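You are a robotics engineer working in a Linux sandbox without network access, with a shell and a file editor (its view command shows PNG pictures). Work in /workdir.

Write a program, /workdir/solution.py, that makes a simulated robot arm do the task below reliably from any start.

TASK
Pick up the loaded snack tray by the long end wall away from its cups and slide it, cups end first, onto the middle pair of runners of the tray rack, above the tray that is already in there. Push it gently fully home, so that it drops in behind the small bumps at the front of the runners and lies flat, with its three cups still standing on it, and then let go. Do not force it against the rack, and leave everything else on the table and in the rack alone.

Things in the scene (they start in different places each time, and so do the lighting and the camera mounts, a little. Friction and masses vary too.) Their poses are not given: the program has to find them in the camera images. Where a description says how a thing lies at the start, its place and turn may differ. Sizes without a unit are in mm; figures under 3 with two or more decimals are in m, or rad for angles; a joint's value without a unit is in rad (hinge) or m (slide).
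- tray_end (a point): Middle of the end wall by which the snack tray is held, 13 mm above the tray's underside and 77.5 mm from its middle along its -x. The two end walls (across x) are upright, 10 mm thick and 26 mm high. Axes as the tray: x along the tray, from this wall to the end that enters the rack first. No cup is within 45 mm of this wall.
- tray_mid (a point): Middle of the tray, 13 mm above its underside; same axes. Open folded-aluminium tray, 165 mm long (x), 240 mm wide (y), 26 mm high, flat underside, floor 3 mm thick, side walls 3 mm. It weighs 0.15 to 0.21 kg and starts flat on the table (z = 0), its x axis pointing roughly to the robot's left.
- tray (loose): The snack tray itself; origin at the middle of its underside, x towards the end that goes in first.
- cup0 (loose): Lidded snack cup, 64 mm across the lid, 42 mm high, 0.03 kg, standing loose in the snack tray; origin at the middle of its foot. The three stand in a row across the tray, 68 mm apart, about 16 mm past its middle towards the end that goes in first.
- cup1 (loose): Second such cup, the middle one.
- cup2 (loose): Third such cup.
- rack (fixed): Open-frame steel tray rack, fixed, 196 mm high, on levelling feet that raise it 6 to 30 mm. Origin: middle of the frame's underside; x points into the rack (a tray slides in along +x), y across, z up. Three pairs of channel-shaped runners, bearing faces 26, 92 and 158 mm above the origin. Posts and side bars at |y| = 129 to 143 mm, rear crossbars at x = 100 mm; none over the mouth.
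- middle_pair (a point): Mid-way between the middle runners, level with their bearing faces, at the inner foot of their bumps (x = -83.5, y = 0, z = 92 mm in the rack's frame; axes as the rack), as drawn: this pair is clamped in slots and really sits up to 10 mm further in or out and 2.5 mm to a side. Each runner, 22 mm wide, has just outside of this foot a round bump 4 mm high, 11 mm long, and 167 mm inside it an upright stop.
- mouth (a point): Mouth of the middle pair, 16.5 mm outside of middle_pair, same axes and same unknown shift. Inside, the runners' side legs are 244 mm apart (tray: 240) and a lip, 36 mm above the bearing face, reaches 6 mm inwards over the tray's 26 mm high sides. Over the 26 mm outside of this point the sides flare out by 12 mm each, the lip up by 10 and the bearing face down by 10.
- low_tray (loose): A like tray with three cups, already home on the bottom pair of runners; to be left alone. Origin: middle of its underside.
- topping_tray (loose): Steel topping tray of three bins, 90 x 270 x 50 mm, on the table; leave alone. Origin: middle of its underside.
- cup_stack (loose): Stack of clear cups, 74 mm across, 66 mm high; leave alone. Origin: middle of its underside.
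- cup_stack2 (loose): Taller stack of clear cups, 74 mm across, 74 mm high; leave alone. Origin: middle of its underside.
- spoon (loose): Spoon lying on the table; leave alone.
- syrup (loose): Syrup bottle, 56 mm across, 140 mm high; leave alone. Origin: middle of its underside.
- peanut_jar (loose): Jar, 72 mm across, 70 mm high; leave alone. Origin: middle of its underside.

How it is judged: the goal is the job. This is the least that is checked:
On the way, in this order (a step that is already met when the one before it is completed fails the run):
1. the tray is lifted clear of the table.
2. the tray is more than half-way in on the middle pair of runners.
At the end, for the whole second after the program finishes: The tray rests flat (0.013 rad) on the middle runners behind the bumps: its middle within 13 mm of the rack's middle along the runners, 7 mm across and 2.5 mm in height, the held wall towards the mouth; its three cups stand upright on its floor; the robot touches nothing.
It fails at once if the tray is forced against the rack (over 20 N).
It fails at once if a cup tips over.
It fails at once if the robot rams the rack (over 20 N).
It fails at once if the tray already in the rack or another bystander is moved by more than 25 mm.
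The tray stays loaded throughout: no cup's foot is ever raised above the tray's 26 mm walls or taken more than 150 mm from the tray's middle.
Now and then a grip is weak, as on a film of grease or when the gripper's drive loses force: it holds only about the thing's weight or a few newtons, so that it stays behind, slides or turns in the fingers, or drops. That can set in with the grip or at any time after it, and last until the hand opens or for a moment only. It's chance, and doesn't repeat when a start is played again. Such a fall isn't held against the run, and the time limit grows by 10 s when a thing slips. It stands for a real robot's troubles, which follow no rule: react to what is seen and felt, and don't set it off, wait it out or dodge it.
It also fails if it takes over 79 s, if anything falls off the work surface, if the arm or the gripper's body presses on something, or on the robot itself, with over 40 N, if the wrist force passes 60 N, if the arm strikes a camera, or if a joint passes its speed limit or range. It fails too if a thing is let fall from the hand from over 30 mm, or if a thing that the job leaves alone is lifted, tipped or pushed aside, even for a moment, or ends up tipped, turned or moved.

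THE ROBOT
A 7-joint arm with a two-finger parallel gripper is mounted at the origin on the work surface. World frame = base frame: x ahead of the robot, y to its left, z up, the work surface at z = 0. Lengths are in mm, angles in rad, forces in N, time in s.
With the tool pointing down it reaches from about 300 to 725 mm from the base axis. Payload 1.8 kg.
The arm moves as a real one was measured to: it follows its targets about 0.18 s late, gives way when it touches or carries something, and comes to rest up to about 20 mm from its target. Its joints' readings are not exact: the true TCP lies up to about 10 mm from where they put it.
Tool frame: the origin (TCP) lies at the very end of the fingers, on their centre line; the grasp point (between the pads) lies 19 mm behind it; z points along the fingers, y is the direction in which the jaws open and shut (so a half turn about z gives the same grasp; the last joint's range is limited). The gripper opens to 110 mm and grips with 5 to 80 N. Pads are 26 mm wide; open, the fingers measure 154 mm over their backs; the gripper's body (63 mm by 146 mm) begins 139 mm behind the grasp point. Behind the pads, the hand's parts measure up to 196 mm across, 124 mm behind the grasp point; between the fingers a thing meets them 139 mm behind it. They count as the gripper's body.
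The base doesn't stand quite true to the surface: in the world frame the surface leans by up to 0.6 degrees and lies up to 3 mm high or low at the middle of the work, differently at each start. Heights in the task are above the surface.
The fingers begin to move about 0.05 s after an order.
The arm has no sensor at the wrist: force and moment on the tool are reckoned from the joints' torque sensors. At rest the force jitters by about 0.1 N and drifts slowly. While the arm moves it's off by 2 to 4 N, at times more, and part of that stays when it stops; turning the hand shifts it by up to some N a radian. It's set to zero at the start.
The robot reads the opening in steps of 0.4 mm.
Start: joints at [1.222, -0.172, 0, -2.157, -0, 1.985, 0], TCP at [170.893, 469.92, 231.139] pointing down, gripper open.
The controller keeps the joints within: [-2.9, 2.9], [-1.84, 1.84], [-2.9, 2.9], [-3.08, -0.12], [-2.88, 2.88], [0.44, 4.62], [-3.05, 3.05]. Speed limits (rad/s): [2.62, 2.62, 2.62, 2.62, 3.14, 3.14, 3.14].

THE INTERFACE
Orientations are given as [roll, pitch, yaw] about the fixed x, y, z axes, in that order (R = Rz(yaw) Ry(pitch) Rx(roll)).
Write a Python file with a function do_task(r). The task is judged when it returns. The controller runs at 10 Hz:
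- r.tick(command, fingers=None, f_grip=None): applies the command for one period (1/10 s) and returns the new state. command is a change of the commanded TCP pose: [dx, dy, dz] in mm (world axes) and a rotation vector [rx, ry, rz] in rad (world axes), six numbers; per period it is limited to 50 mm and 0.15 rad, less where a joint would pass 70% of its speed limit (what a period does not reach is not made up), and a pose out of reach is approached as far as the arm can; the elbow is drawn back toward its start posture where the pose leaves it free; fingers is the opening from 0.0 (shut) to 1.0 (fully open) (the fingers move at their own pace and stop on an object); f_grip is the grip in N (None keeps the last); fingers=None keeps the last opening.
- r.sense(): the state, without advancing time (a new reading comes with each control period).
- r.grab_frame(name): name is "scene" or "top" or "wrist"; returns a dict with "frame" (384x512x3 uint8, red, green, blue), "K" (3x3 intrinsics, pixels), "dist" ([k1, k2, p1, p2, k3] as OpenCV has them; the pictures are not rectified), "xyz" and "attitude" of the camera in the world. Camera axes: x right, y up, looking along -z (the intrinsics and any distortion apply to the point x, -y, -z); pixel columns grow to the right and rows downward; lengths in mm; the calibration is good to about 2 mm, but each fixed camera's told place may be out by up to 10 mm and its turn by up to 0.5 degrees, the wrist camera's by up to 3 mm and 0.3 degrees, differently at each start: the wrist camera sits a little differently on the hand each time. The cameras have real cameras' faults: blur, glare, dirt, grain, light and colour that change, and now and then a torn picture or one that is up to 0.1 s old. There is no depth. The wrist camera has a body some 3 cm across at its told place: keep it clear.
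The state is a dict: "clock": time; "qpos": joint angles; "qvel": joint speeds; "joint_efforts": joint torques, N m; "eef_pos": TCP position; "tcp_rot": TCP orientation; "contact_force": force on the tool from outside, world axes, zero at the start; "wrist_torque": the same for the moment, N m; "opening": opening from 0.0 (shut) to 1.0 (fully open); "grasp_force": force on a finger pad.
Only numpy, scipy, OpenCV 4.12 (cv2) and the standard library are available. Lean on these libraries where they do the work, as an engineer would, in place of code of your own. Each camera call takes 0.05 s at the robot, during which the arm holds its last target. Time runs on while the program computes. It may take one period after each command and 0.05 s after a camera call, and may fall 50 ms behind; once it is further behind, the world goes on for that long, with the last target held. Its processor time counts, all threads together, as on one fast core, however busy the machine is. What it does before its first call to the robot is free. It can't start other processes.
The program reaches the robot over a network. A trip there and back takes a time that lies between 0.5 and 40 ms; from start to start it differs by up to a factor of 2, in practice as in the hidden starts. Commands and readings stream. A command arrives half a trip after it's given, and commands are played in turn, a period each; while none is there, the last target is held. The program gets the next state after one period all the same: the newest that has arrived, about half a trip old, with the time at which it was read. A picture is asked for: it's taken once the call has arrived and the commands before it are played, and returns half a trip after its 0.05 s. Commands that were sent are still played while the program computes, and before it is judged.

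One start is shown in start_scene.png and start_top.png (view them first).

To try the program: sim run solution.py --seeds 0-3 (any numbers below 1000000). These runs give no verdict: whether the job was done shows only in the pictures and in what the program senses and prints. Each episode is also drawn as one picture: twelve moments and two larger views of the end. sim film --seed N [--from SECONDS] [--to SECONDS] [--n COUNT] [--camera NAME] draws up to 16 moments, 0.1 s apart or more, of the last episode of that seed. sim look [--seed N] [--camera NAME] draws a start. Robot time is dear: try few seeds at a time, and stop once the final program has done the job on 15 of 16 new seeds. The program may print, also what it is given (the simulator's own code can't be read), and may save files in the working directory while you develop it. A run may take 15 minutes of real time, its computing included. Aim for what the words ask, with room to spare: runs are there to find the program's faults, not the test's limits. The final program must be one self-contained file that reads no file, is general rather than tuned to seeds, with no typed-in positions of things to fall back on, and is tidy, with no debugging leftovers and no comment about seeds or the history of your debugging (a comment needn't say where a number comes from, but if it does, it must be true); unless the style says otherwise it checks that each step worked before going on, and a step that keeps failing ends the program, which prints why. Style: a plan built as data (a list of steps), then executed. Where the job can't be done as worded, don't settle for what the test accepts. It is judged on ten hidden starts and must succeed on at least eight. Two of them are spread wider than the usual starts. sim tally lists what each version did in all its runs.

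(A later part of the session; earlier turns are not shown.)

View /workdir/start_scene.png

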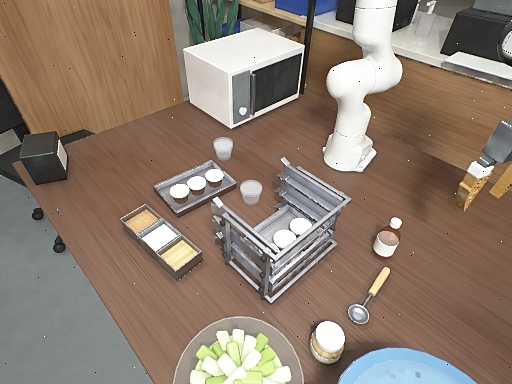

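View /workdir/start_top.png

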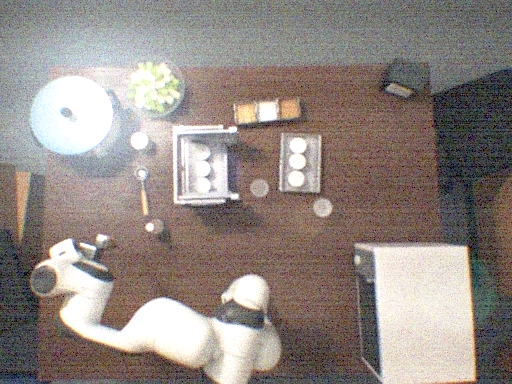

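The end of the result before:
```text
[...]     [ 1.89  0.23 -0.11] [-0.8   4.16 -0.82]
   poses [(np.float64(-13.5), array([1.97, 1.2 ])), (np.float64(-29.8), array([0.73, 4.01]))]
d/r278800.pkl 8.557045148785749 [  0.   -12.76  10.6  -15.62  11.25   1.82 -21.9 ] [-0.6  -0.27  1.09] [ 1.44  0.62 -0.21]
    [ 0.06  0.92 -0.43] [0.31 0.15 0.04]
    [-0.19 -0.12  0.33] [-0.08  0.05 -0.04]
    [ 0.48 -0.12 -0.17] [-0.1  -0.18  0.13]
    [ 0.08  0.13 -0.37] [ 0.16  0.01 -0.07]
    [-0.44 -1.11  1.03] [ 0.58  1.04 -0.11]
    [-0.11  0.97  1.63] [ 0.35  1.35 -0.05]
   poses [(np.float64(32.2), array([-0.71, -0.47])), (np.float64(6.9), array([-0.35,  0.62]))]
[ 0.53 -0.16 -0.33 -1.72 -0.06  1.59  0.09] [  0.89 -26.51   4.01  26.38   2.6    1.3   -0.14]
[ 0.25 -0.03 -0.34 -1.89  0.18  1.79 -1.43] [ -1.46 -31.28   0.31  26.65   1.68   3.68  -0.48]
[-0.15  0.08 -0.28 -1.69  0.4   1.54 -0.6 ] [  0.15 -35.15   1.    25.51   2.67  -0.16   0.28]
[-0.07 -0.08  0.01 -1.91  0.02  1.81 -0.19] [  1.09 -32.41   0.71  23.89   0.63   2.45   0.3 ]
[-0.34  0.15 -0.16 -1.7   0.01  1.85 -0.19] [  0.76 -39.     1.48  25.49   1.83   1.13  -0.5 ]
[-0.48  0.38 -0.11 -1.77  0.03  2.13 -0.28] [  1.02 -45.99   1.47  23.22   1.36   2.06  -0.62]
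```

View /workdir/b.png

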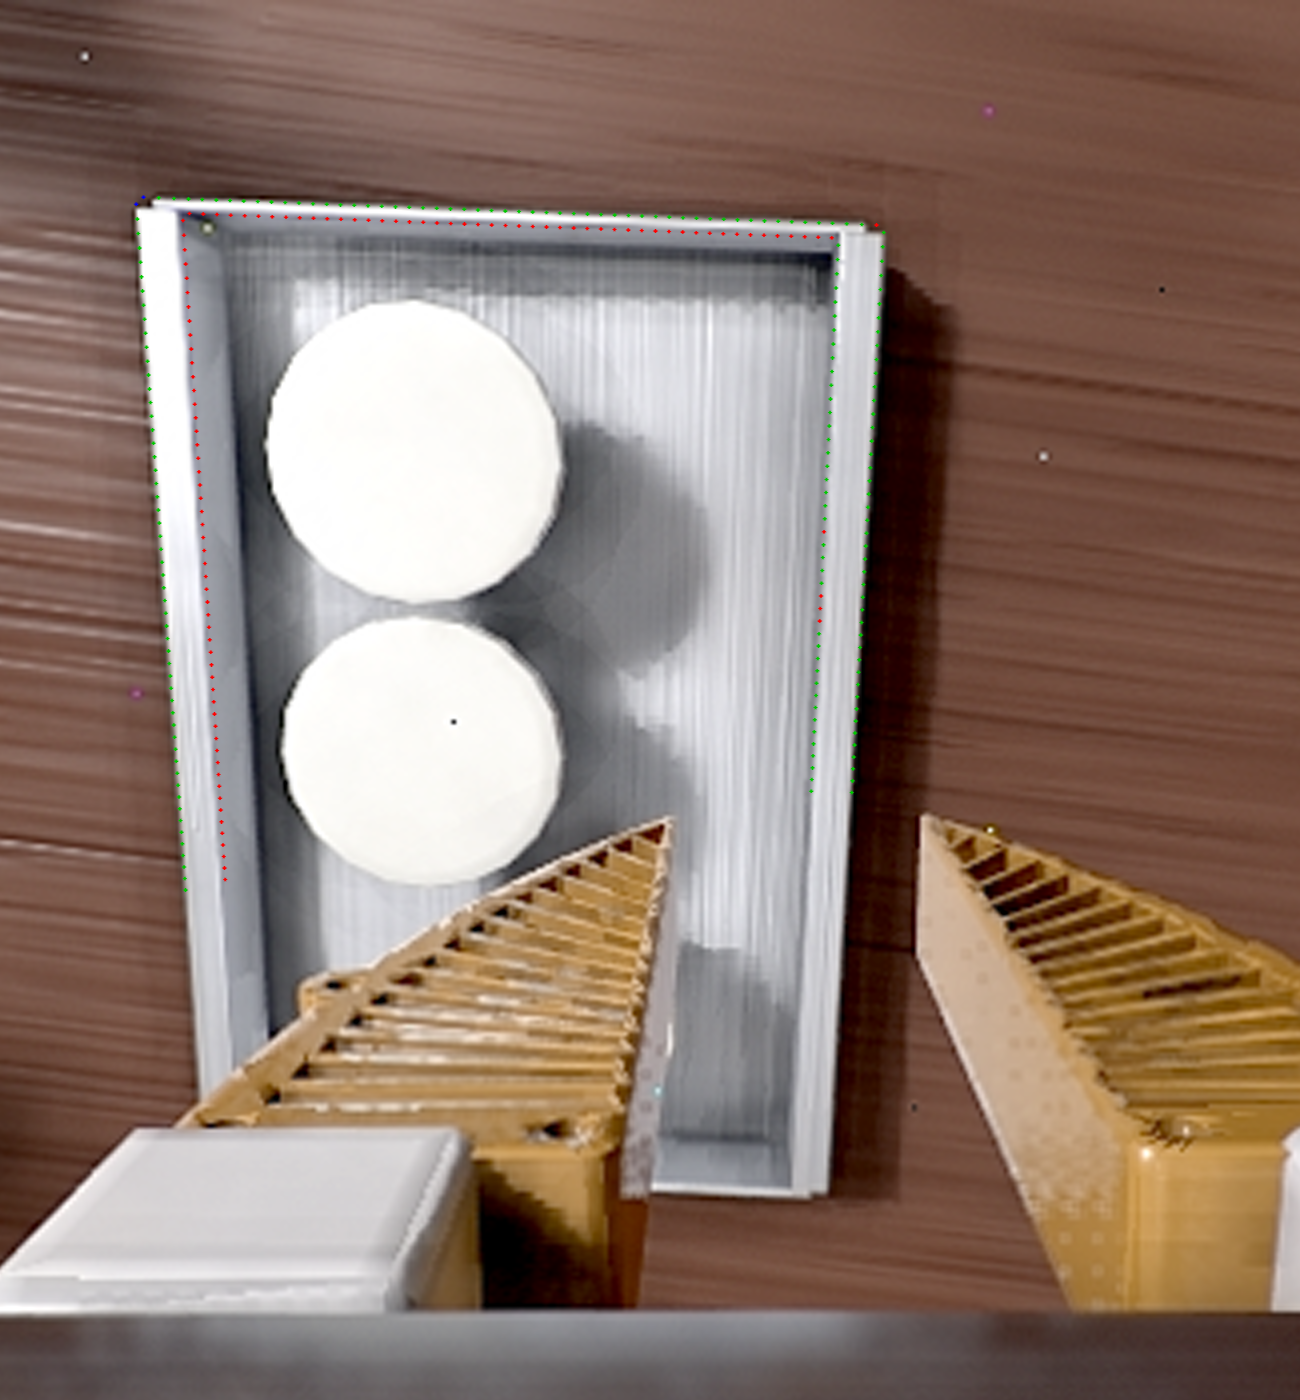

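```bash
cd /workdir; cat > solution.py <<'E'
"""Slide the loaded snack tray onto the middle runners of the tray rack.

The fixed cameras find the rack and the tray roughly. Edge models of both are then
fitted to wrist pictures; the rack's pictures also calibrate the joint offsets and the
camera's mount. The job itself is the list PLAN at the end of the file.
Lengths are in mm, angles in rad, forces in N; a pose is a 4x4 matrix.
"""
from collections import deque, namedtuple

import cv2
import numpy as np
from numpy.linalg import inv, norm
from scipy.ndimage import maximum_filter
from scipy.optimize import least_squares
from scipy.spatial.transform import Rotation

cv2.setNumThreads(1)

PERIOD = 0.1
TIME_LIMIT = 79.0
FULL_OPENING = 110.0
WALL_OPENING = 36.0          # jaws round the end wall, well clear of the cups
GRIP_FORCE = 70.0
HALF_LENGTH, HALF_WIDTH, RIM = 82.5, 120.0, 26.0
GRIP_POINT = np.array([-77.5, 0.0, 6.0])     # fingertips, in the tray's frame
LEVELS = (26.0, 92.0, 158.0)
FLARE_TIP = -126.5           # outer end of the runners, from their middle
STOP = 1.0                   # the tray's middle when it touches the stops
RIDE = 6.5                   # tray above the runners: over the bumps, under the lips


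class StepFailed(Exception):
    """A step's check failed; the message says why."""


# ---------------------------------------------------------------- geometry

def pose(xyz=(0, 0, 0), rpy=(0, 0, 0)):
    T = np.eye(4)
    T[:3, :3] = Rotation.from_euler("xyz", rpy).as_matrix()
    T[:3, 3] = xyz
    return T


def from_vector(v):
    """Pose from [translation, rotation vector]."""
    T = np.eye(4)
    T[:3, :3] = Rotation.from_rotvec(v[3:]).as_matrix()
    T[:3, 3] = v[:3]
    return T


def to_vector(T):
    return np.r_[T[:3, 3], Rotation.from_matrix(T[:3, :3]).as_rotvec()]


def difference(A, B):
    """Shift and turn, in world axes, that take pose B to pose A."""
    return np.r_[A[:3, 3] - B[:3, 3], Rotation.from_matrix(A[:3, :3] @ B[:3, :3].T).as_rotvec()]


def moved(T, v):
    """Pose T shifted and turned about its own origin, in world axes."""
    out = from_vector(v)
    out[:3, :3] = out[:3, :3] @ T[:3, :3]
    out[:3, 3] += T[:3, 3]
    return out


def apply(T, points):
    return points @ T[:3, :3].T + T[:3, 3]


def heading(T):
    return np.arctan2(T[1, 0], T[0, 0])


def lattice(xs, ys, zs):
    return np.stack(np.meshgrid(xs, ys, zs, indexing="ij"), -1).reshape(-1, 3)


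def spread(reach, step):
    return np.arange(-reach, reach + step / 2, step)


def hand_at(xyz, tilt=0.0, turn=0.0):
    """Hand pointing down in a thing's frame, with the jaws along the thing's x."""
    return pose(xyz, (0, -tilt, 0)) @ pose(rpy=(np.pi, 0, turn - np.pi / 2))


LINKS = [pose((a, 0, 0), (alpha * np.pi / 2, 0, 0)) @ pose((0, 0, d)) for a, d, alpha in
         [(0, 333, 0), (0, 0, -1), (0, 316, 1), (82.5, 0, 1), (-82.5, 384, -1), (0, 0, 1), (88, 0, 1)]]


def last_link(q):
    T = np.eye(4)
    for link, c, s in zip(LINKS, np.cos(q), np.sin(q)):
        T = T @ link @ np.array([[c, -s, 0, 0], [s, c, 0, 0], [0, 0, 1, 0], [0, 0, 0, 1]])
    return T


def corrected(T, q, joint_offsets):
    """Where a pose on the hand, as the joint readings q put it, really is."""
    return last_link(q + joint_offsets) @ inv(last_link(q)) @ T


# ---------------------------------------------------------------- edge models

Edges = namedtuple("Edges", "points tangents sliding")


def block(x, y, z, dy=0.0, dz=0.0, sliding=False):
    """Corner and edge vectors of a box whose far end in x is sheared by dy and dz."""
    axes = np.array([[x[1] - x[0], 0, 0], [dy, y[1] - y[0], 0], [dz, 0, z[1] - z[0]]], float)
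    return np.array([x[0], y[0], z[0]], float), axes, sliding


def rack_blocks():
    """The rack with its low tray; the middle pair's parts are marked as sliding."""
    low = LEVELS[0], LEVELS[0] + RIM
    side = [block((-77, 104), (131.5, 141.5), z) for z in ((0, 10), (183, 194))]
    side += [block(x, (129, 143), (0, 196)) for x in ((-77, -63), (65, 79))]
    side += [block((-72.5, 72.5), (117, 120), low)]
    across = [block((94.3, 104.2), (-141.5, 141.5), z) for z in ((0, 10), (184, 194))]
    across += [block(x, (-120, 120), low) for x in ((-82.5, -72.5), (72.5, 82.5))]
    across += [block((-72.5, 72.5), (-117, 117), (low[0], low[0] + 3))]
    for z in LEVELS:
        s = z == LEVELS[1]
        run, flare = (-100, 89), (-100, FLARE_TIP)
        side += [block(run, (100, 122), (z - 2, z), sliding=s),
                 block(run, (122, 124.8), (z - 2, z + 36), sliding=s),
                 block(run, (116, 124.8), (z + 36, z + 37.5), sliding=s),
                 block((83.5, 89), (100, 122), (z, z + 10.5), sliding=s),
                 block(flare, (106, 129), (z - 2, z), dz=-10, sliding=s),
                 block(flare, (122, 124), (z - 1, z + 35), dy=12.5, sliding=s),
                 block(flare, (116, 131.7), (z + 36, z + 37.5), dz=10, sliding=s)]
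        across += [block((86, 89.5), (-122, 122), (z - 4, z + 8.5), sliding=s)]
    flip = np.array([1.0, -1.0, 1.0])
    return side + [(o * flip, axes * flip[:, None], s) for o, axes, s in side] + across


class RackModel:
    """Points along the edges of the rack's blocks, with hidden ones taken out."""
    bright = False

    def __init__(self, spacing=5.0):
        blocks = rack_blocks()
        self.blocks = [(o, inv(axes), s) for o, axes, s in blocks]
        self.shift = np.zeros(3)         # of the middle pair
        rows = []
        for (o, axes, s), (_, to_unit, _) in zip(blocks, self.blocks):
            thickness = 1 / norm(to_unit, axis=1)
            faces = to_unit * thickness[:, None]
            for a, b, c in ((0, 1, 2), (1, 2, 0), (2, 0, 1)):
                length = norm(axes[:, a])
                n = int(length / spacing) if length > 7 else 0
                thin = min(thickness[b], thickness[c]) < 2.6
                rows += [(o + i * axes[:, b] + j * axes[:, c] + (k + 0.5) / n * axes[:, a],
                          axes[:, a] / length, faces[b] * (2 * i - 1), faces[c] * (2 * j - 1), thin, s)
                         for i in (0, 1) for j in (0, 1) for k in range(n)]
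        columns = [np.array(c) for c in zip(*rows)]
        points, _, n1, n2 = columns[:4]
        seam = self._inside(points + 0.4 * (n1 - n2)) | self._inside(points + 0.4 * (n2 - n1))
        self.points, self.tangents, self.n1, self.n2, self.thin, self.sliding = (c[~seam] for c in columns)

    def _inside(self, points):
        return np.any([(abs((points - o) @ to_unit.T - 0.5) < 0.5).all(1) for o, to_unit, _ in self.blocks], 0)

    def edges(self, eye):
        points = self.points + np.outer(self.sliding, self.shift)
        front1, front2 = (((eye - points) * n).sum(1) > 0 for n in (self.n1, self.n2))
        keep = np.flatnonzero(np.where(self.thin, front1 ^ front2, front1 | front2))
        for o, to_unit, sliding in self.blocks:
            o = o + sliding * self.shift
            start = to_unit @ (points[keep] - o).T
            rate = 1 / ((to_unit @ (eye - o))[:, None] - start + 1e-12)
            margin = 0.15 * norm(to_unit, axis=1)[:, None]
            a, b = (margin - start) * rate, (1 - margin - start) * rate
            keep = keep[np.maximum(np.minimum(a, b).max(0), 0) >= np.maximum(a, b).min(0)]
        return Edges(points[keep], self.tangents[keep], self.sliding[keep])


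class TrayModel:
    """Both borders of the tray's rim, run so that the bright rim is on the same hand."""
    bright = True

    def __init__(self, spacing=4.0):
        points, tangents = [], []
        for x, y, sense in ((HALF_LENGTH, HALF_WIDTH, -1), (73.0, 117.3, 1)):
            corners = np.array([[x, y, RIM], [-x, y, RIM], [-x, -y, RIM], [x, -y, RIM]])[::sense]
            for a, b in zip(corners, np.roll(corners, -1, 0)):
                length = norm(b - a)
                for d in np.arange(6, length - 5, spacing):
                    tangents.append((b - a) / length)
                    points.append(a + d * tangents[-1])
        self.rim = Edges(np.array(points), np.array(tangents), np.zeros(len(points), bool))

    def edges(self, eye):
        return self.rim


# ---------------------------------------------------------------- pictures and fitting

class Picture:
    """The median of a few frames, undistorted, with its gradients."""

    def __init__(self, frames, state=None):
        told = frames[-1]
        self.K = told["K"]
        self.told = pose(told["xyz"], told["attitude"]) @ np.diag([1.0, -1, -1, 1])
        self.camera = self.told
        image = frames[0]["frame"]
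        if len(frames) == 3:
            a, b, c = (f["frame"] for f in frames)
            image = np.maximum(np.minimum(a, b), np.minimum(np.maximum(a, b), c))
        self.height, self.width = image.shape[:2]
        mx, my = cv2.initUndistortRectifyMap(self.K, told["dist"], None, self.K,
                                             (self.width, self.height), cv2.CV_32FC1)
        self.image = cv2.remap(image.astype("f4"), mx, my, cv2.INTER_CUBIC, borderMode=cv2.BORDER_REPLICATE)
        smooth = cv2.GaussianBlur(self.image, (0, 0), 0.6)
        self.gx, self.gy = cv2.Sobel(smooth, -1, 1, 0, scale=1 / 8), cv2.Sobel(smooth, -1, 0, 1, scale=1 / 8)
        self.usable = ((mx > 3) & (mx < self.width - 4) & (my > 3) & (my < self.height - 4)).astype("u1")
        cv2.rectangle(self.usable, (0, 0), (self.width - 1, self.height - 1), 0, 5)
        if state is not None:
            self.q = state["qpos"]
            self.told_hand = pose(state["eef_pos"], state["tcp_rot"])
            self._mask_hand(state["opening"] * FULL_OPENING / 2)

    def _mask_hand(self, gap):
        finger = np.array([(x * w, gap + y, z) for x in (-1, 1) for w, y, z in
                           ((16, -4, 3), (16, 7, 3), (19, -4, -110), (19, 30, -55), (24, 52, -105))])
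        body = lattice((-40, 34), (-110, 110), (-155,))
        for part in (finger, finger * [1, -1, 1], body):
            outline = self.pixels(apply(inv(self.told) @ self.told_hand, part))
            cv2.fillConvexPoly(self.usable, cv2.convexHull(outline.round().astype("i4")), 0)

    def pixels(self, points):
        return points[:, :2] / points[:, 2:] * self.K.diagonal()[:2] + self.K[:2, 2]

    def project(self, T, edges):
        """Pixels, unit tangents and unit normals of the edges of a thing at pose T."""
        C = inv(self.camera) @ T
        u = self.pixels(apply(C, edges.points))
        t = self.pixels(apply(C, edges.points + edges.tangents)) - u
        t /= norm(t, axis=1, keepdims=True) + 1e-9
        return u, t, np.c_[-t[:, 1], t[:, 0]]

    def visible(self, model, T):
        return model.edges(apply(inv(T), self.camera[:3, 3]))

    def in_view(self, T, edges):
        col, row = self.project(T, edges)[0].round().astype(int).T
        keep = self.usable[row.clip(0, self.height - 1), col.clip(0, self.width - 1)] > 0
        return Edges(*(a[keep] for a in edges))

    def edge_maps(self, blur, bright):
        """How edge-like each pixel is, for 16 directions of the normal.

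        With bright set, only a rise in blue counts: that parts metal from wood at any exposure.
        """
        gx, gy = (g[..., 2].copy() if bright else cv2.transform(g, np.array([[0.2, 0.3, 0.5]]))
                  for g in (self.gx, self.gy))
        maps = []
        for a in np.arange(16 if bright else 8) * np.pi / 8:
            c, s = float(np.cos(a)), float(np.sin(a))
            along = gx * c + gy * s
            e = np.maximum((along if bright else abs(along)) - abs(gy * c - gx * s), 0)
            e /= e + 9
            side = 2 * int(6 * blur + 3) + 1
            maps.append((cv2.GaussianBlur(e, (0, 0), blur) - cv2.blur(e, (side, side))) * self.usable)
        return np.array(maps if bright else maps * 2)

    def scores(self, model, poses, shifts, blur, count=200):
        """Edge score of the model at each of the poses, moved by each of the world shifts."""
        maps = self.edge_maps(blur, model.bright)
        edges = self.visible(model, poses[len(poses) // 2])
        pick = np.linspace(0, len(edges.points) - 1, count).astype(int)
        edges = Edges(*(a[pick] for a in edges))
        to_image = self.K @ inv(self.camera)[:3]
        offset = (to_image[:, :3] @ shifts.T).astype("f4")[:, :, None]
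        out = []
        for T in poses:
            n = self.project(T, edges)[2]
            layer = np.rint(np.arctan2(n[:, 1], n[:, 0]) * 8 / np.pi).astype("i4") % 16
            x, y, z = apply(to_image @ T, edges.points).T.astype("f4")[:, None] + offset
            col = (x / z + 0.5).astype("i4").clip(0, self.width - 1)
            row = (y / z + 0.5).astype("i4").clip(0, self.height - 1)
            out.append(maps.take((layer * self.height + row) * self.width + col).mean(1))
        return np.array(out)

    def search(self, model, poses, shifts, blur=1.1, count=200):
        scores = self.scores(model, poses, shifts, blur, count)
        i, j = np.unravel_index(scores.argmax(), scores.shape)
        return pose(shifts[j]) @ poses[i]

    def match(self, T, edges, window, bright):
        """Distance in pixels from each edge point to the picture's edge, and that edge's strength."""
        u, t, n = self.project(T, edges)
        steps = spread(max(2.5, 2.5 * window), 0.5)
        at = u[:, None, None] + steps[:, None, None] * n[:, None, None] + spread(2, 2)[:, None] * t[:, None, None]
        at = at.astype("f4").reshape(len(u), -1, 2)
        gx, gy = (cv2.remap(g, at, None, cv2.INTER_CUBIC).reshape(len(u), -1, 3, 3).mean(2)
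                  for g in (self.gx, self.gy))
        rise, cross = (gx * v[:, None, None, 0] + gy * v[:, None, None, 1] for v in (n, t))
        g = norm(rise, axis=2)
        a, b, c = g[:, :-2], g[:, 1:-1], g[:, 2:]
        peak = (b >= a) & (b > c) & (b > 4) & (b > 2 * norm(cross, axis=2)[:, 1:-1])
        if bright:
            peak &= rise[:, 1:-1, 2] > 0
        offset = np.where(peak, steps[1:-1] + 0.25 * (a - c) / np.minimum(a - 2 * b + c, -1e-6), 0)
        strength = peak * b / (b + 25)
        best = np.arange(len(u)), np.argmax(strength * np.exp(-0.5 * (offset / window) ** 2), 1)
        return offset[best], strength[best]

    def fit(self, model, T, sigma, windows=(2.5, 2, 1.5, 1, 1, 1), pivot=(0, 0, 0), prior=None, edges=None):
        """Refine pose T. Sigma is how far it may shift and turn about the pivot from the prior pose."""
        prior = T if prior is None else prior
        edges = self.in_view(T, self.visible(model, T) if edges is None else edges)
        if len(edges.points) < 30:
            return Fit(T, 0.0, np.eye(6) * 1e-9)
        P, stiffness = pose(pivot), 1 / np.array(sigma, float) ** 2
        for window in windows:
            error, strength = self.match(T, edges, window, model.bright)
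            weight = 0.1 * strength / (1 + (error / (0.6 * window)) ** 2) ** 2
            C = inv(self.camera) @ T
            points = apply(C, edges.points)
            a = self.project(T, edges)[2] * self.K.diagonal()[:2] / points[:, 2:]
            J = np.c_[a, -(a * points[:, :2]).sum(1) / points[:, 2]] @ C[:3, :3]
            J = np.c_[J, np.cross(edges.points - pivot, J)]
            information = J.T @ (J * weight[:, None])
            pull = J.T @ (weight * error) - stiffness * to_vector(inv(prior @ P) @ T @ P)
            T = T @ P @ from_vector(np.linalg.solve(information + np.diag(stiffness), pull)) @ inv(P)
        return Fit(T, np.mean((strength > 0.2) & (abs(error) < 1)), information)


Fit = namedtuple("Fit", "pose support information")


def turns(T, angles):
    return [T @ pose(rpy=(0, 0, a)) for a in angles]


def find_roughly(pictures, model, height, avoid=None):
    """Best place for an upright model within the arm's reach, by all the fixed cameras together."""
    xs, ys = np.arange(320, 750, 8.0), spread(520, 8.0)
    centre = np.array([xs.mean(), 0, height])
    places = lattice(xs, ys, [height])
    poses = turns(pose(centre, (0, 0, np.pi / 2)), spread(0.84, 0.07))
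    total = 0
    for picture in pictures:
        s = picture.scores(model, poses, places - centre, 1.15).reshape(len(poses), len(xs), len(ys))
        total = total + (maximum_filter(s, (1, 3, 3)) + 0.05 * s) / s.std()
    total = total.reshape(len(poses), -1) / len(pictures)
    if avoid is not None:
        total[:, norm(places[:, :2] - avoid[:2, 3], axis=1) < 180] = 0
    i, j = np.unravel_index(total.argmax(), total.shape)
    return pose(places[j] - centre) @ poses[i], total[i, j]


def calibrate(pictures, fits):
    """Joint offsets, camera mount and rack pose that best agree with all the rack's fits."""
    sigma = np.r_[0.003, 0.005, 0.005, 0.008, 0.01, 0.008, 0.025, [1.5] * 3, [0.003] * 3]
    roots = [np.linalg.cholesky(f.information + 1e-6 * np.eye(6)).T for f in fits]
    to_rack = [inv(f.pose) @ p.camera for p, f in zip(pictures, fits)]

    def unpack(x):
        return x[:7], from_vector(x[7:13]), fits[-1].pose @ from_vector(x[13:])

    def residuals(x):
        offsets, mount, rack = unpack(x)
        out = [x[:13] / sigma, rack[:2, 2] / 0.006]
        for p, seen, root in zip(pictures, to_rack, roots):
            out.append(root @ to_vector(seen @ inv(corrected(p.told, p.q, offsets) @ mount) @ rack))
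        return np.concatenate(out)

    result = least_squares(residuals, np.zeros(19), x_scale=np.r_[sigma, [3] * 3, [0.005] * 3],
                           loss="soft_l1", f_scale=2.0, max_nfev=12, ftol=1e-3)
    return *unpack(result.x), result.cost


def find_middle_shift(pictures, model, rack):
    """How far the middle pair sits from where it is drawn: along the runners, then across."""
    shift = model.shift.copy()
    seen = [p.visible(model, rack) for p in pictures]
    for axis, reach in ((0, 12.0), (1, 3.0)):
        trials, total = spread(reach, 0.5), 0
        for p, edges in zip(pictures, seen):
            keep = edges.sliding & (abs(edges.tangents[:, axis]) < 0.5)
            edges = p.in_view(rack, Edges(*(a[keep] for a in edges)))
            row = []
            for value in trials:
                shift[axis] = value
                error, strength = p.match(rack @ pose(shift - model.shift), edges, 1.0, False)
                row.append((strength * np.exp(-error ** 2)).sum())
            total = total + np.array(row)
        shift[axis] = trials[total.argmax()]
    return shift


# ---------------------------------------------------------------- the arm

class Arm:
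    """Follows goal poses; an integrator takes out what friction and load leave undone."""
    BIAS_LIMIT = np.array([30.0] * 3 + [0.09] * 3)

    def __init__(self, robot):
        self.robot = robot
        self.state = robot.sense()
        self.joint_offsets, self.mount = np.zeros(7), np.eye(4)
        self.goal = self.sent = self.hand
        self.bias = np.zeros(6)
        self.recent_goals = deque([self.goal] * 3, maxlen=3)     # the arm runs two periods late
        self.recent_forces = deque([self.state["contact_force"]] * 3, maxlen=3)

    @property
    def hand(self):
        s = self.state
        return corrected(pose(s["eef_pos"], s["tcp_rot"]), s["qpos"], self.joint_offsets)

    @property
    def force(self):
        return np.mean(self.recent_forces, 0)

    @property
    def opening(self):
        return self.state["opening"] * FULL_OPENING

    @property
    def error(self):
        return difference(self.recent_goals[0], self.hand)

    def step(self, goal=None, gain=0.0, opening=None):
        """One period. Gain is the integrator's: a number, or a 6x6 matrix in world axes."""
        self.bias = np.clip(self.bias + np.dot(gain, self.error), -self.BIAS_LIMIT, self.BIAS_LIMIT)
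        self.goal = self.goal if goal is None else goal
        target = moved(self.goal, self.bias)
        self.state = self.robot.tick(difference(target, self.sent), f_grip=GRIP_FORCE,
                                     fingers=None if opening is None else opening / FULL_OPENING)
        self.sent = target
        self.recent_goals.append(self.goal)
        self.recent_forces.append(self.state["contact_force"])

    def path(self, goal, speed, turn_speed=0.8):
        """Poses of an eased straight move; the speeds are its averages."""
        start, change = self.goal, difference(goal, self.goal)
        n = int(max(norm(change[:3]) / speed, norm(change[3:]) / turn_speed) / PERIOD) + 3
        return [moved(start, change * t * t * (3 - 2 * t)) for t in np.arange(1, n + 1) / n]

    def move(self, goal, speed, gain=0.0, opening=None, watch=None):
        for T in self.path(goal, speed):
            self.step(T, gain, opening)
            if watch:
                watch()

    def wait(self, periods, gain=0.0, opening=None):
        for _ in range(periods):
            self.step(gain=gain, opening=opening)

    def settle(self, distance, angle, periods, watch=None):
        """Work the error down; false if it is still too large after the periods."""
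        for i in range(periods):
            self.step(gain=0.25)
            if watch:
                watch()
            if i >= 2 and norm(self.error[:3]) < distance and norm(self.error[3:]) < angle:
                return True
        return False

    def look(self, frames=3):
        shots = [self.robot.grab_frame("wrist") for _ in range(frames)]
        self.state = self.robot.sense()
        picture = Picture(shots, self.state)
        self.place_camera(picture)
        return picture

    def place_camera(self, picture):
        picture.camera = corrected(picture.told, picture.q, self.joint_offsets) @ self.mount


# ---------------------------------------------------------------- the steps

RACK_VIEWS = [hand_at((-70, 0, 290), 0.2, 1.2), hand_at((-30, 40, 350)),
              hand_at((-130, 25, 280)), hand_at((-190, 30, 300), 0.45)]
LOOSE_FIT = (30, 30, 30, 0.03, 0.03, 0.1)
CORNERS = lattice((-HALF_LENGTH, HALF_LENGTH), (-HALF_WIDTH, HALF_WIDTH), (0,))
RACK_MODEL, TRAY_MODEL = RackModel(), TrayModel()


class Job:
    def __init__(self, robot):
        self.robot, self.arm = robot, Arm(robot)
        self.rack = self.tray = None     # poses in the world
        self.home = None                 # the tray's pose when centred on the middle runners
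        self.grip = None                 # the tray's pose in the hand

    def survey(self):
        pictures = [Picture([self.robot.grab_frame(name) for _ in range(3)]) for name in ("top", "scene")]
        self.rack, rack_score = find_roughly(pictures, RACK_MODEL, 18.0)
        self.tray, tray_score = find_roughly(pictures, TRAY_MODEL, 0.0, avoid=self.rack)
        print("survey", rack_score, tray_score)
        if min(rack_score, tray_score) < 5:
            raise StepFailed("the fixed cameras do not show the rack and the tray")

    def measure_rack(self):
        arm, pictures, fits = self.arm, [], []
        RACK_MODEL.shift = np.zeros(3)
        if arm.goal[2, 3] < 280:
            towards = difference(self.rack @ RACK_VIEWS[0], arm.goal) * 0.15
            towards[2] = 310 - arm.goal[2, 3]
            arm.move(moved(arm.goal, towards), 220, opening=FULL_OPENING)
        for view in RACK_VIEWS:
            arm.move(self.rack @ view, 260)
            arm.wait(4)
            pictures.append(arm.look())
        start = pictures[1].search(RACK_MODEL, turns(self.rack, spread(0.1, 0.02)),
                                   lattice(spread(30, 3), spread(30, 3), spread(18, 6)), 1.2, 300)
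        for p in pictures:
            T = p.search(RACK_MODEL, turns(start, spread(0.02, 0.01)),
                         lattice(spread(10, 2), spread(10, 2), spread(12, 3)), 1.0, 300)
            edges = p.visible(RACK_MODEL, T)
            fits.append(p.fit(RACK_MODEL, T, LOOSE_FIT, edges=Edges(*(a[~edges.sliding] for a in edges))))
        for final in (False, True):
            arm.joint_offsets, arm.mount, rack, misfit = calibrate(pictures, fits)
            for p in pictures:
                arm.place_camera(p)
            RACK_MODEL.shift = find_middle_shift(pictures, RACK_MODEL, rack)
            if not final:
                fits = [p.fit(RACK_MODEL, rack, LOOSE_FIT, (1.5, 1, 1, 1)) for p in pictures]
        support = np.mean([f.support for f in fits])
        print("rack", to_vector(rack), RACK_MODEL.shift, misfit, [f.support for f in fits], arm.joint_offsets * 1000)
        if support < 0.25 or misfit > 40:
            raise StepFailed(f"the rack's pictures disagree (support {support:.2f}, misfit {misfit:.0f})")
        self.rack, self.home = rack, rack @ pose(RACK_MODEL.shift + [0, 0, LEVELS[1]])

    def level(self, T):
        """Pose T laid parallel to the table, on which the rack stands level."""
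        out = self.rack @ pose(rpy=(0, 0, heading(T) - heading(self.rack)))
        out[:3, 3] = T[:3, 3]
        return out

    def measure_tray(self):
        arm = self.arm
        arm.move(self.tray @ hand_at((-30, 20, 260)), 240, opening=FULL_OPENING)
        arm.wait(4)
        picture = arm.look()
        T = picture.search(TRAY_MODEL, turns(self.level(self.tray), spread(0.12, 0.02)),
                           lattice(spread(36, 2), spread(36, 2), spread(10, 5)))
        fit = picture.fit(TRAY_MODEL, T, (30, 30, 10, 0.003, 0.003, 0.1))
        print("tray", to_vector(fit.pose), fit.support)
        if fit.support < 0.35:
            raise StepFailed("the tray is not seen lying on the table")
        self.tray = fit.pose

    def grasp(self):
        arm = self.arm
        arm.move(self.tray @ hand_at(GRIP_POINT + [0, 0, 70]), 160, 0.1, WALL_OPENING)
        arm.settle(3, 0.01, 6)
        fit = arm.look().fit(TRAY_MODEL, self.tray, (3, 3, 2, 0.003, 0.003, 0.01), (3, 2, 1.5, 1, 1))
        print("near", to_vector(inv(self.tray) @ fit.pose), fit.support)
        if fit.support < 0.3:
            raise StepFailed("the tray is not where it was seen")
        self.tray = fit.pose
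        arm.move(self.tray @ hand_at(GRIP_POINT), 55, 0.25)
        arm.settle(1.0, 0.005, 12)
        print("at", arm.error)
        arm.wait(7, opening=0.0)
        self.grip = inv(arm.hand) @ self.tray
        print("closed", arm.opening, arm.state["grasp_force"], arm.error)
        if not 7 < arm.opening < 14:
            raise StepFailed(f"the jaws closed to {arm.opening:.1f} mm, not on the end wall")
        self.see_grip()

    def see_grip(self):
        arm = self.arm
        picture = arm.look()
        hand = arm.hand
        P = pose(GRIP_POINT + [0, 0, 10])
        T = picture.search(TRAY_MODEL, [hand @ self.grip @ P @ pose(rpy=(0, a, 0)) @ inv(P) for a in np.arange(-0.03, 0.15, 0.01)], lattice(spread(4, 1), spread(4, 1), [0]))
        fit = picture.fit(TRAY_MODEL, T, (1.5, 2, 1.0, 0.01, 0.05, 0.01), pivot=P[:3, 3])
        print("grip", to_vector(inv(hand @ self.grip @ P) @ fit.pose @ P), fit.support, "opening", arm.opening, arm.state["grasp_force"])
        self.grip = inv(hand) @ fit.pose

    def lift(self):
        arm = self.arm
        arm.move(pose((0, 0, 25)) @ arm.goal, 30, 0.2)
        arm.wait(2, 0.2)
        self.see_grip()

    def align(self):
        arm = self.arm
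        entry = self.home @ pose((FLARE_TIP - HALF_LENGTH - 14, 0, RIDE))
        up = pose((0, 0, entry[2, 3] - self.tray[2, 3])) @ self.tray
        arm.move(up @ inv(self.grip), 70, 0.2)
        arm.move(entry @ inv(self.grip), 80, 0.2)
        arm.settle(2, 0.01, 6)
        self.see_grip()
        arm.move(entry @ inv(self.grip), 30, 0.2)
        print("aligned", arm.settle(1.2, 0.005, 10), arm.error)

    def slide_in(self):
        arm = self.arm
        x = FLARE_TIP - HALF_LENGTH - 14
        base = arm.force
        while x < STOP + 6:
            x += np.interp(x, (-225, -205, -170, -150, -40, -10), (20, 30, 30, 45, 45, 12)) * PERIOD
            z = np.interp(x, (-150, -30), (RIDE, 4))
            pitch = np.interp(x, (-150, -30), (0, 0.02))
            arm.step(self.home @ pose((x, 0, z), (0, pitch, 0)) @ inv(self.grip), 0.2)
            f = (arm.state["contact_force"] - base) @ self.home[:3, :3]
            if norm(f) > 9:
                print("force", f)
                break
        self.x = x

    def seat(self):
        arm = self.arm
        arm.move(self.home @ pose((STOP, 0, -1)) @ inv(self.grip), 10, 0.15)
        arm.wait(4, 0.1)
        print("seated", to_vector(inv(self.home) @ arm.hand @ self.grip))

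    def release(self):
        arm = self.arm
        arm.wait(6, opening=WALL_OPENING)
        arm.move(pose((0, 0, 60)) @ arm.goal, 60, 0.2)
        arm.move(self.rack @ hand_at((-50, 25, 270)), 150, opening=WALL_OPENING)
        arm.wait(5, opening=FULL_OPENING)
        fit = arm.look().fit(TRAY_MODEL, self.home, (5, 2, 2, 0.005, 0.02, 0.01))
        print("final", to_vector(inv(self.home) @ fit.pose), fit.support)


def do_task(r):
    job = Job(r)
    for step in (job.survey, job.measure_rack, job.measure_tray, job.grasp, job.lift, job.align, job.slide_in, job.seat, job.release):
        print(step.__name__, round(r.sense()["clock"], 1))
        step()
E
cat > dev.py <<'E'
import sys;sys.path.insert(0,'/workdir')
import pickle,numpy as np,solution as S,traceback
np.set_printoptions(precision=3,suppress=True,linewidth=170,legacy='1.25')
rec={'ticks':[],'fits':[],'frames':[]};J=[]
_fit=S.Picture.fit
def fit(self,model,T,*a,**k):
    f=_fit(self,model,T,*a,**k)
    rec['fits'].append((self.frames,self.st,self.camera.copy(),model.bright,T,f.pose,f.support,J[0].arm.state['clock']));return f
S.Picture.fit=fit
_pi=S.Picture.__init__
def pi(self,frames,state=None):
    _pi(self,frames,state);self.frames=frames;self.st=state;rec['frames'].append((frames,state))
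S.Picture.__init__=pi
_ji=S.Job.__init__
def ji(self,r):_ji(self,r);J.append(self)
S.Job.__init__=ji
_st=S.Arm.step
def st(self,*a,**k):
    _st(self,*a,**k);j=J[0]
    rec['ticks'].append((self.state,self.goal,self.recent_goals[0],self.bias.copy(),self.joint_offsets,j.home,j.grip,sys._getframe(1).f_code.co_name))
S.Arm.step=st
def do_task(r):
    try:S.do_task(r)
    except Exception:print(traceback.format_exc())
    k=int(rec['frames'][0][0][0]['xyz'][0]*1000);print('log',k)
    pickle.dump(rec,open(f'/workdir/d/L{k}.pkl','wb'))
E
cat > show.py <<'E'
import sys,pickle,numpy as np,cv2,solution as S
np.set_printoptions(precision=1,suppress=True,linewidth=200,floatmode='fixed',sign=' ')
rec=pickle.load(open(f'd/L{sys.argv[1]}.pkl','rb'))
F=lambda v:' '.join(f'{x:6.1f}' for x in v)
if len(sys.argv)>2:
  for s,g,ref,b,dq,home,grip,nm in rec['ticks']:
    if not float(sys.argv[2])<=s['clock']<=float(sys.argv[3]) or home is None:continue
    h=S.corrected(S.pose(s['eef_pos'],s['tcp_rot']),s['qpos'],dq);R=home[:3,:3]
    v=S.to_vector(S.inv(home)@h@grip) if grip is not None else S.to_vector(S.inv(home)@h)*[1,1,1,0,0,0];e=S.difference(ref,h)
    print(f"{s['clock']:5.1f} T",F(v*[1,1,1,1e3,1e3,1e3]),'|e',F(e[:3]@R),'|b',F(np.r_[b[:3]@R,b[3:]@R*1e3]),'|F',F(s['contact_force']@R),'|M',F(s['wrist_torque']@R*10),f"| {s['opening']*110:.1f} {s['grasp_force']:.0f}")
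else:
  ims=[]
  for fr,st,cam,br,T0,T,sup,t in rec['fits']:
    if not br:continue
    p=S.Picture(fr,st);p.camera=cam;im=cv2.resize((p.image.clip(0,255)*(.6+.4*p.usable[...,None])).astype('u1'),None,fx=1.25,fy=1.25)
    for u in p.project(T,S.TRAY_MODEL.rim)[0]:cv2.circle(im,tuple(np.rint(((u+.5)*1.25-.5)*4).astype(int)),3,(255,0,0),-1,cv2.LINE_AA,2)
    cv2.putText(im,f'{t:.1f} {sup:.2f}',(5,470),0,.8,(255,255,0),2);ims.append(im)
  if len(ims)>12:ims=[ims[i] for i in np.linspace(0,len(ims)-1,12).astype(int)]
  while len(ims)%3:ims.append(ims[0]*0)
  cv2.imwrite('a.png',np.vstack([np.hstack(ims[i:i+3]) for i in range(0,len(ims),3)])[...,::-1])
E
sim run dev.py --seeds 2
```

```text
seed 2: ran (42.14 s, 2.39 s of it while the program computed)
  peaks (forces smoothed over 0.04 s; joint_speed as a share of its limit): {'wrist_N': 5.63, 'joint_speed': 0.38}
  printed:
    survey 0.0
    survey 10.783871 17.37642
    measure_rack 1.6
    rack [584.294 106.403  18.628  -0.002  -0.006   1.599] [-4.5 -1.   0. ] 4.314729098948692 [0.8870523415977961, 0.8143297380585516, 0.8290513833992095, 0.72] [ -0.      3.649   0.418  -4.579  10.474  -4.278 -27.393]
    measure_tray 11.5
    tray [ 485.128 -318.146   -7.901   -0.002   -0.006    1.713] 1.0
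    grasp 13.8
    near [ 0.131 -1.239  0.921 -0.    -0.     0.   ] 0.9065040650406504
    at [-2.459  1.105 -0.322  0.002  0.005 -0.008]
    closed 7.708959276018099 71.43663910308533 [-2.073  0.755 -0.192  0.002  0.007 -0.009]
    grip [-0.262  2.356  0.017 -0.002  0.007  0.001] 0.7754010695187166 opening 7.708959276018099 71.43884515538957
    lift 19.7
    grip [-0.086  0.184 -0.036 -0.002  0.01   0.002] 0.8021390374331551 opening 7.708959276018099 71.61354368261073
    align 21.2
    grip [ 0.561 -0.236 -0.012 -0.001 -0.002 -0.001] 0.8235294117647058 opening 7.708959276018099 71.61371965777562
    aligned False [-1.894  1.906  0.244  0.007  0.005  0.002]
    slide_in 28.1
    seat 35.6
    seated [ 0.939  0.777 -0.345 -0.002  0.008 -0.013]
    release 37.2
    final [ 0.292 -0.079 -0.087  0.     0.001 -0.001] 0.5797546012269938
    log 268153
seed 2 drawn, picture: /workdir/pics/film_32_2.png
1 run
```

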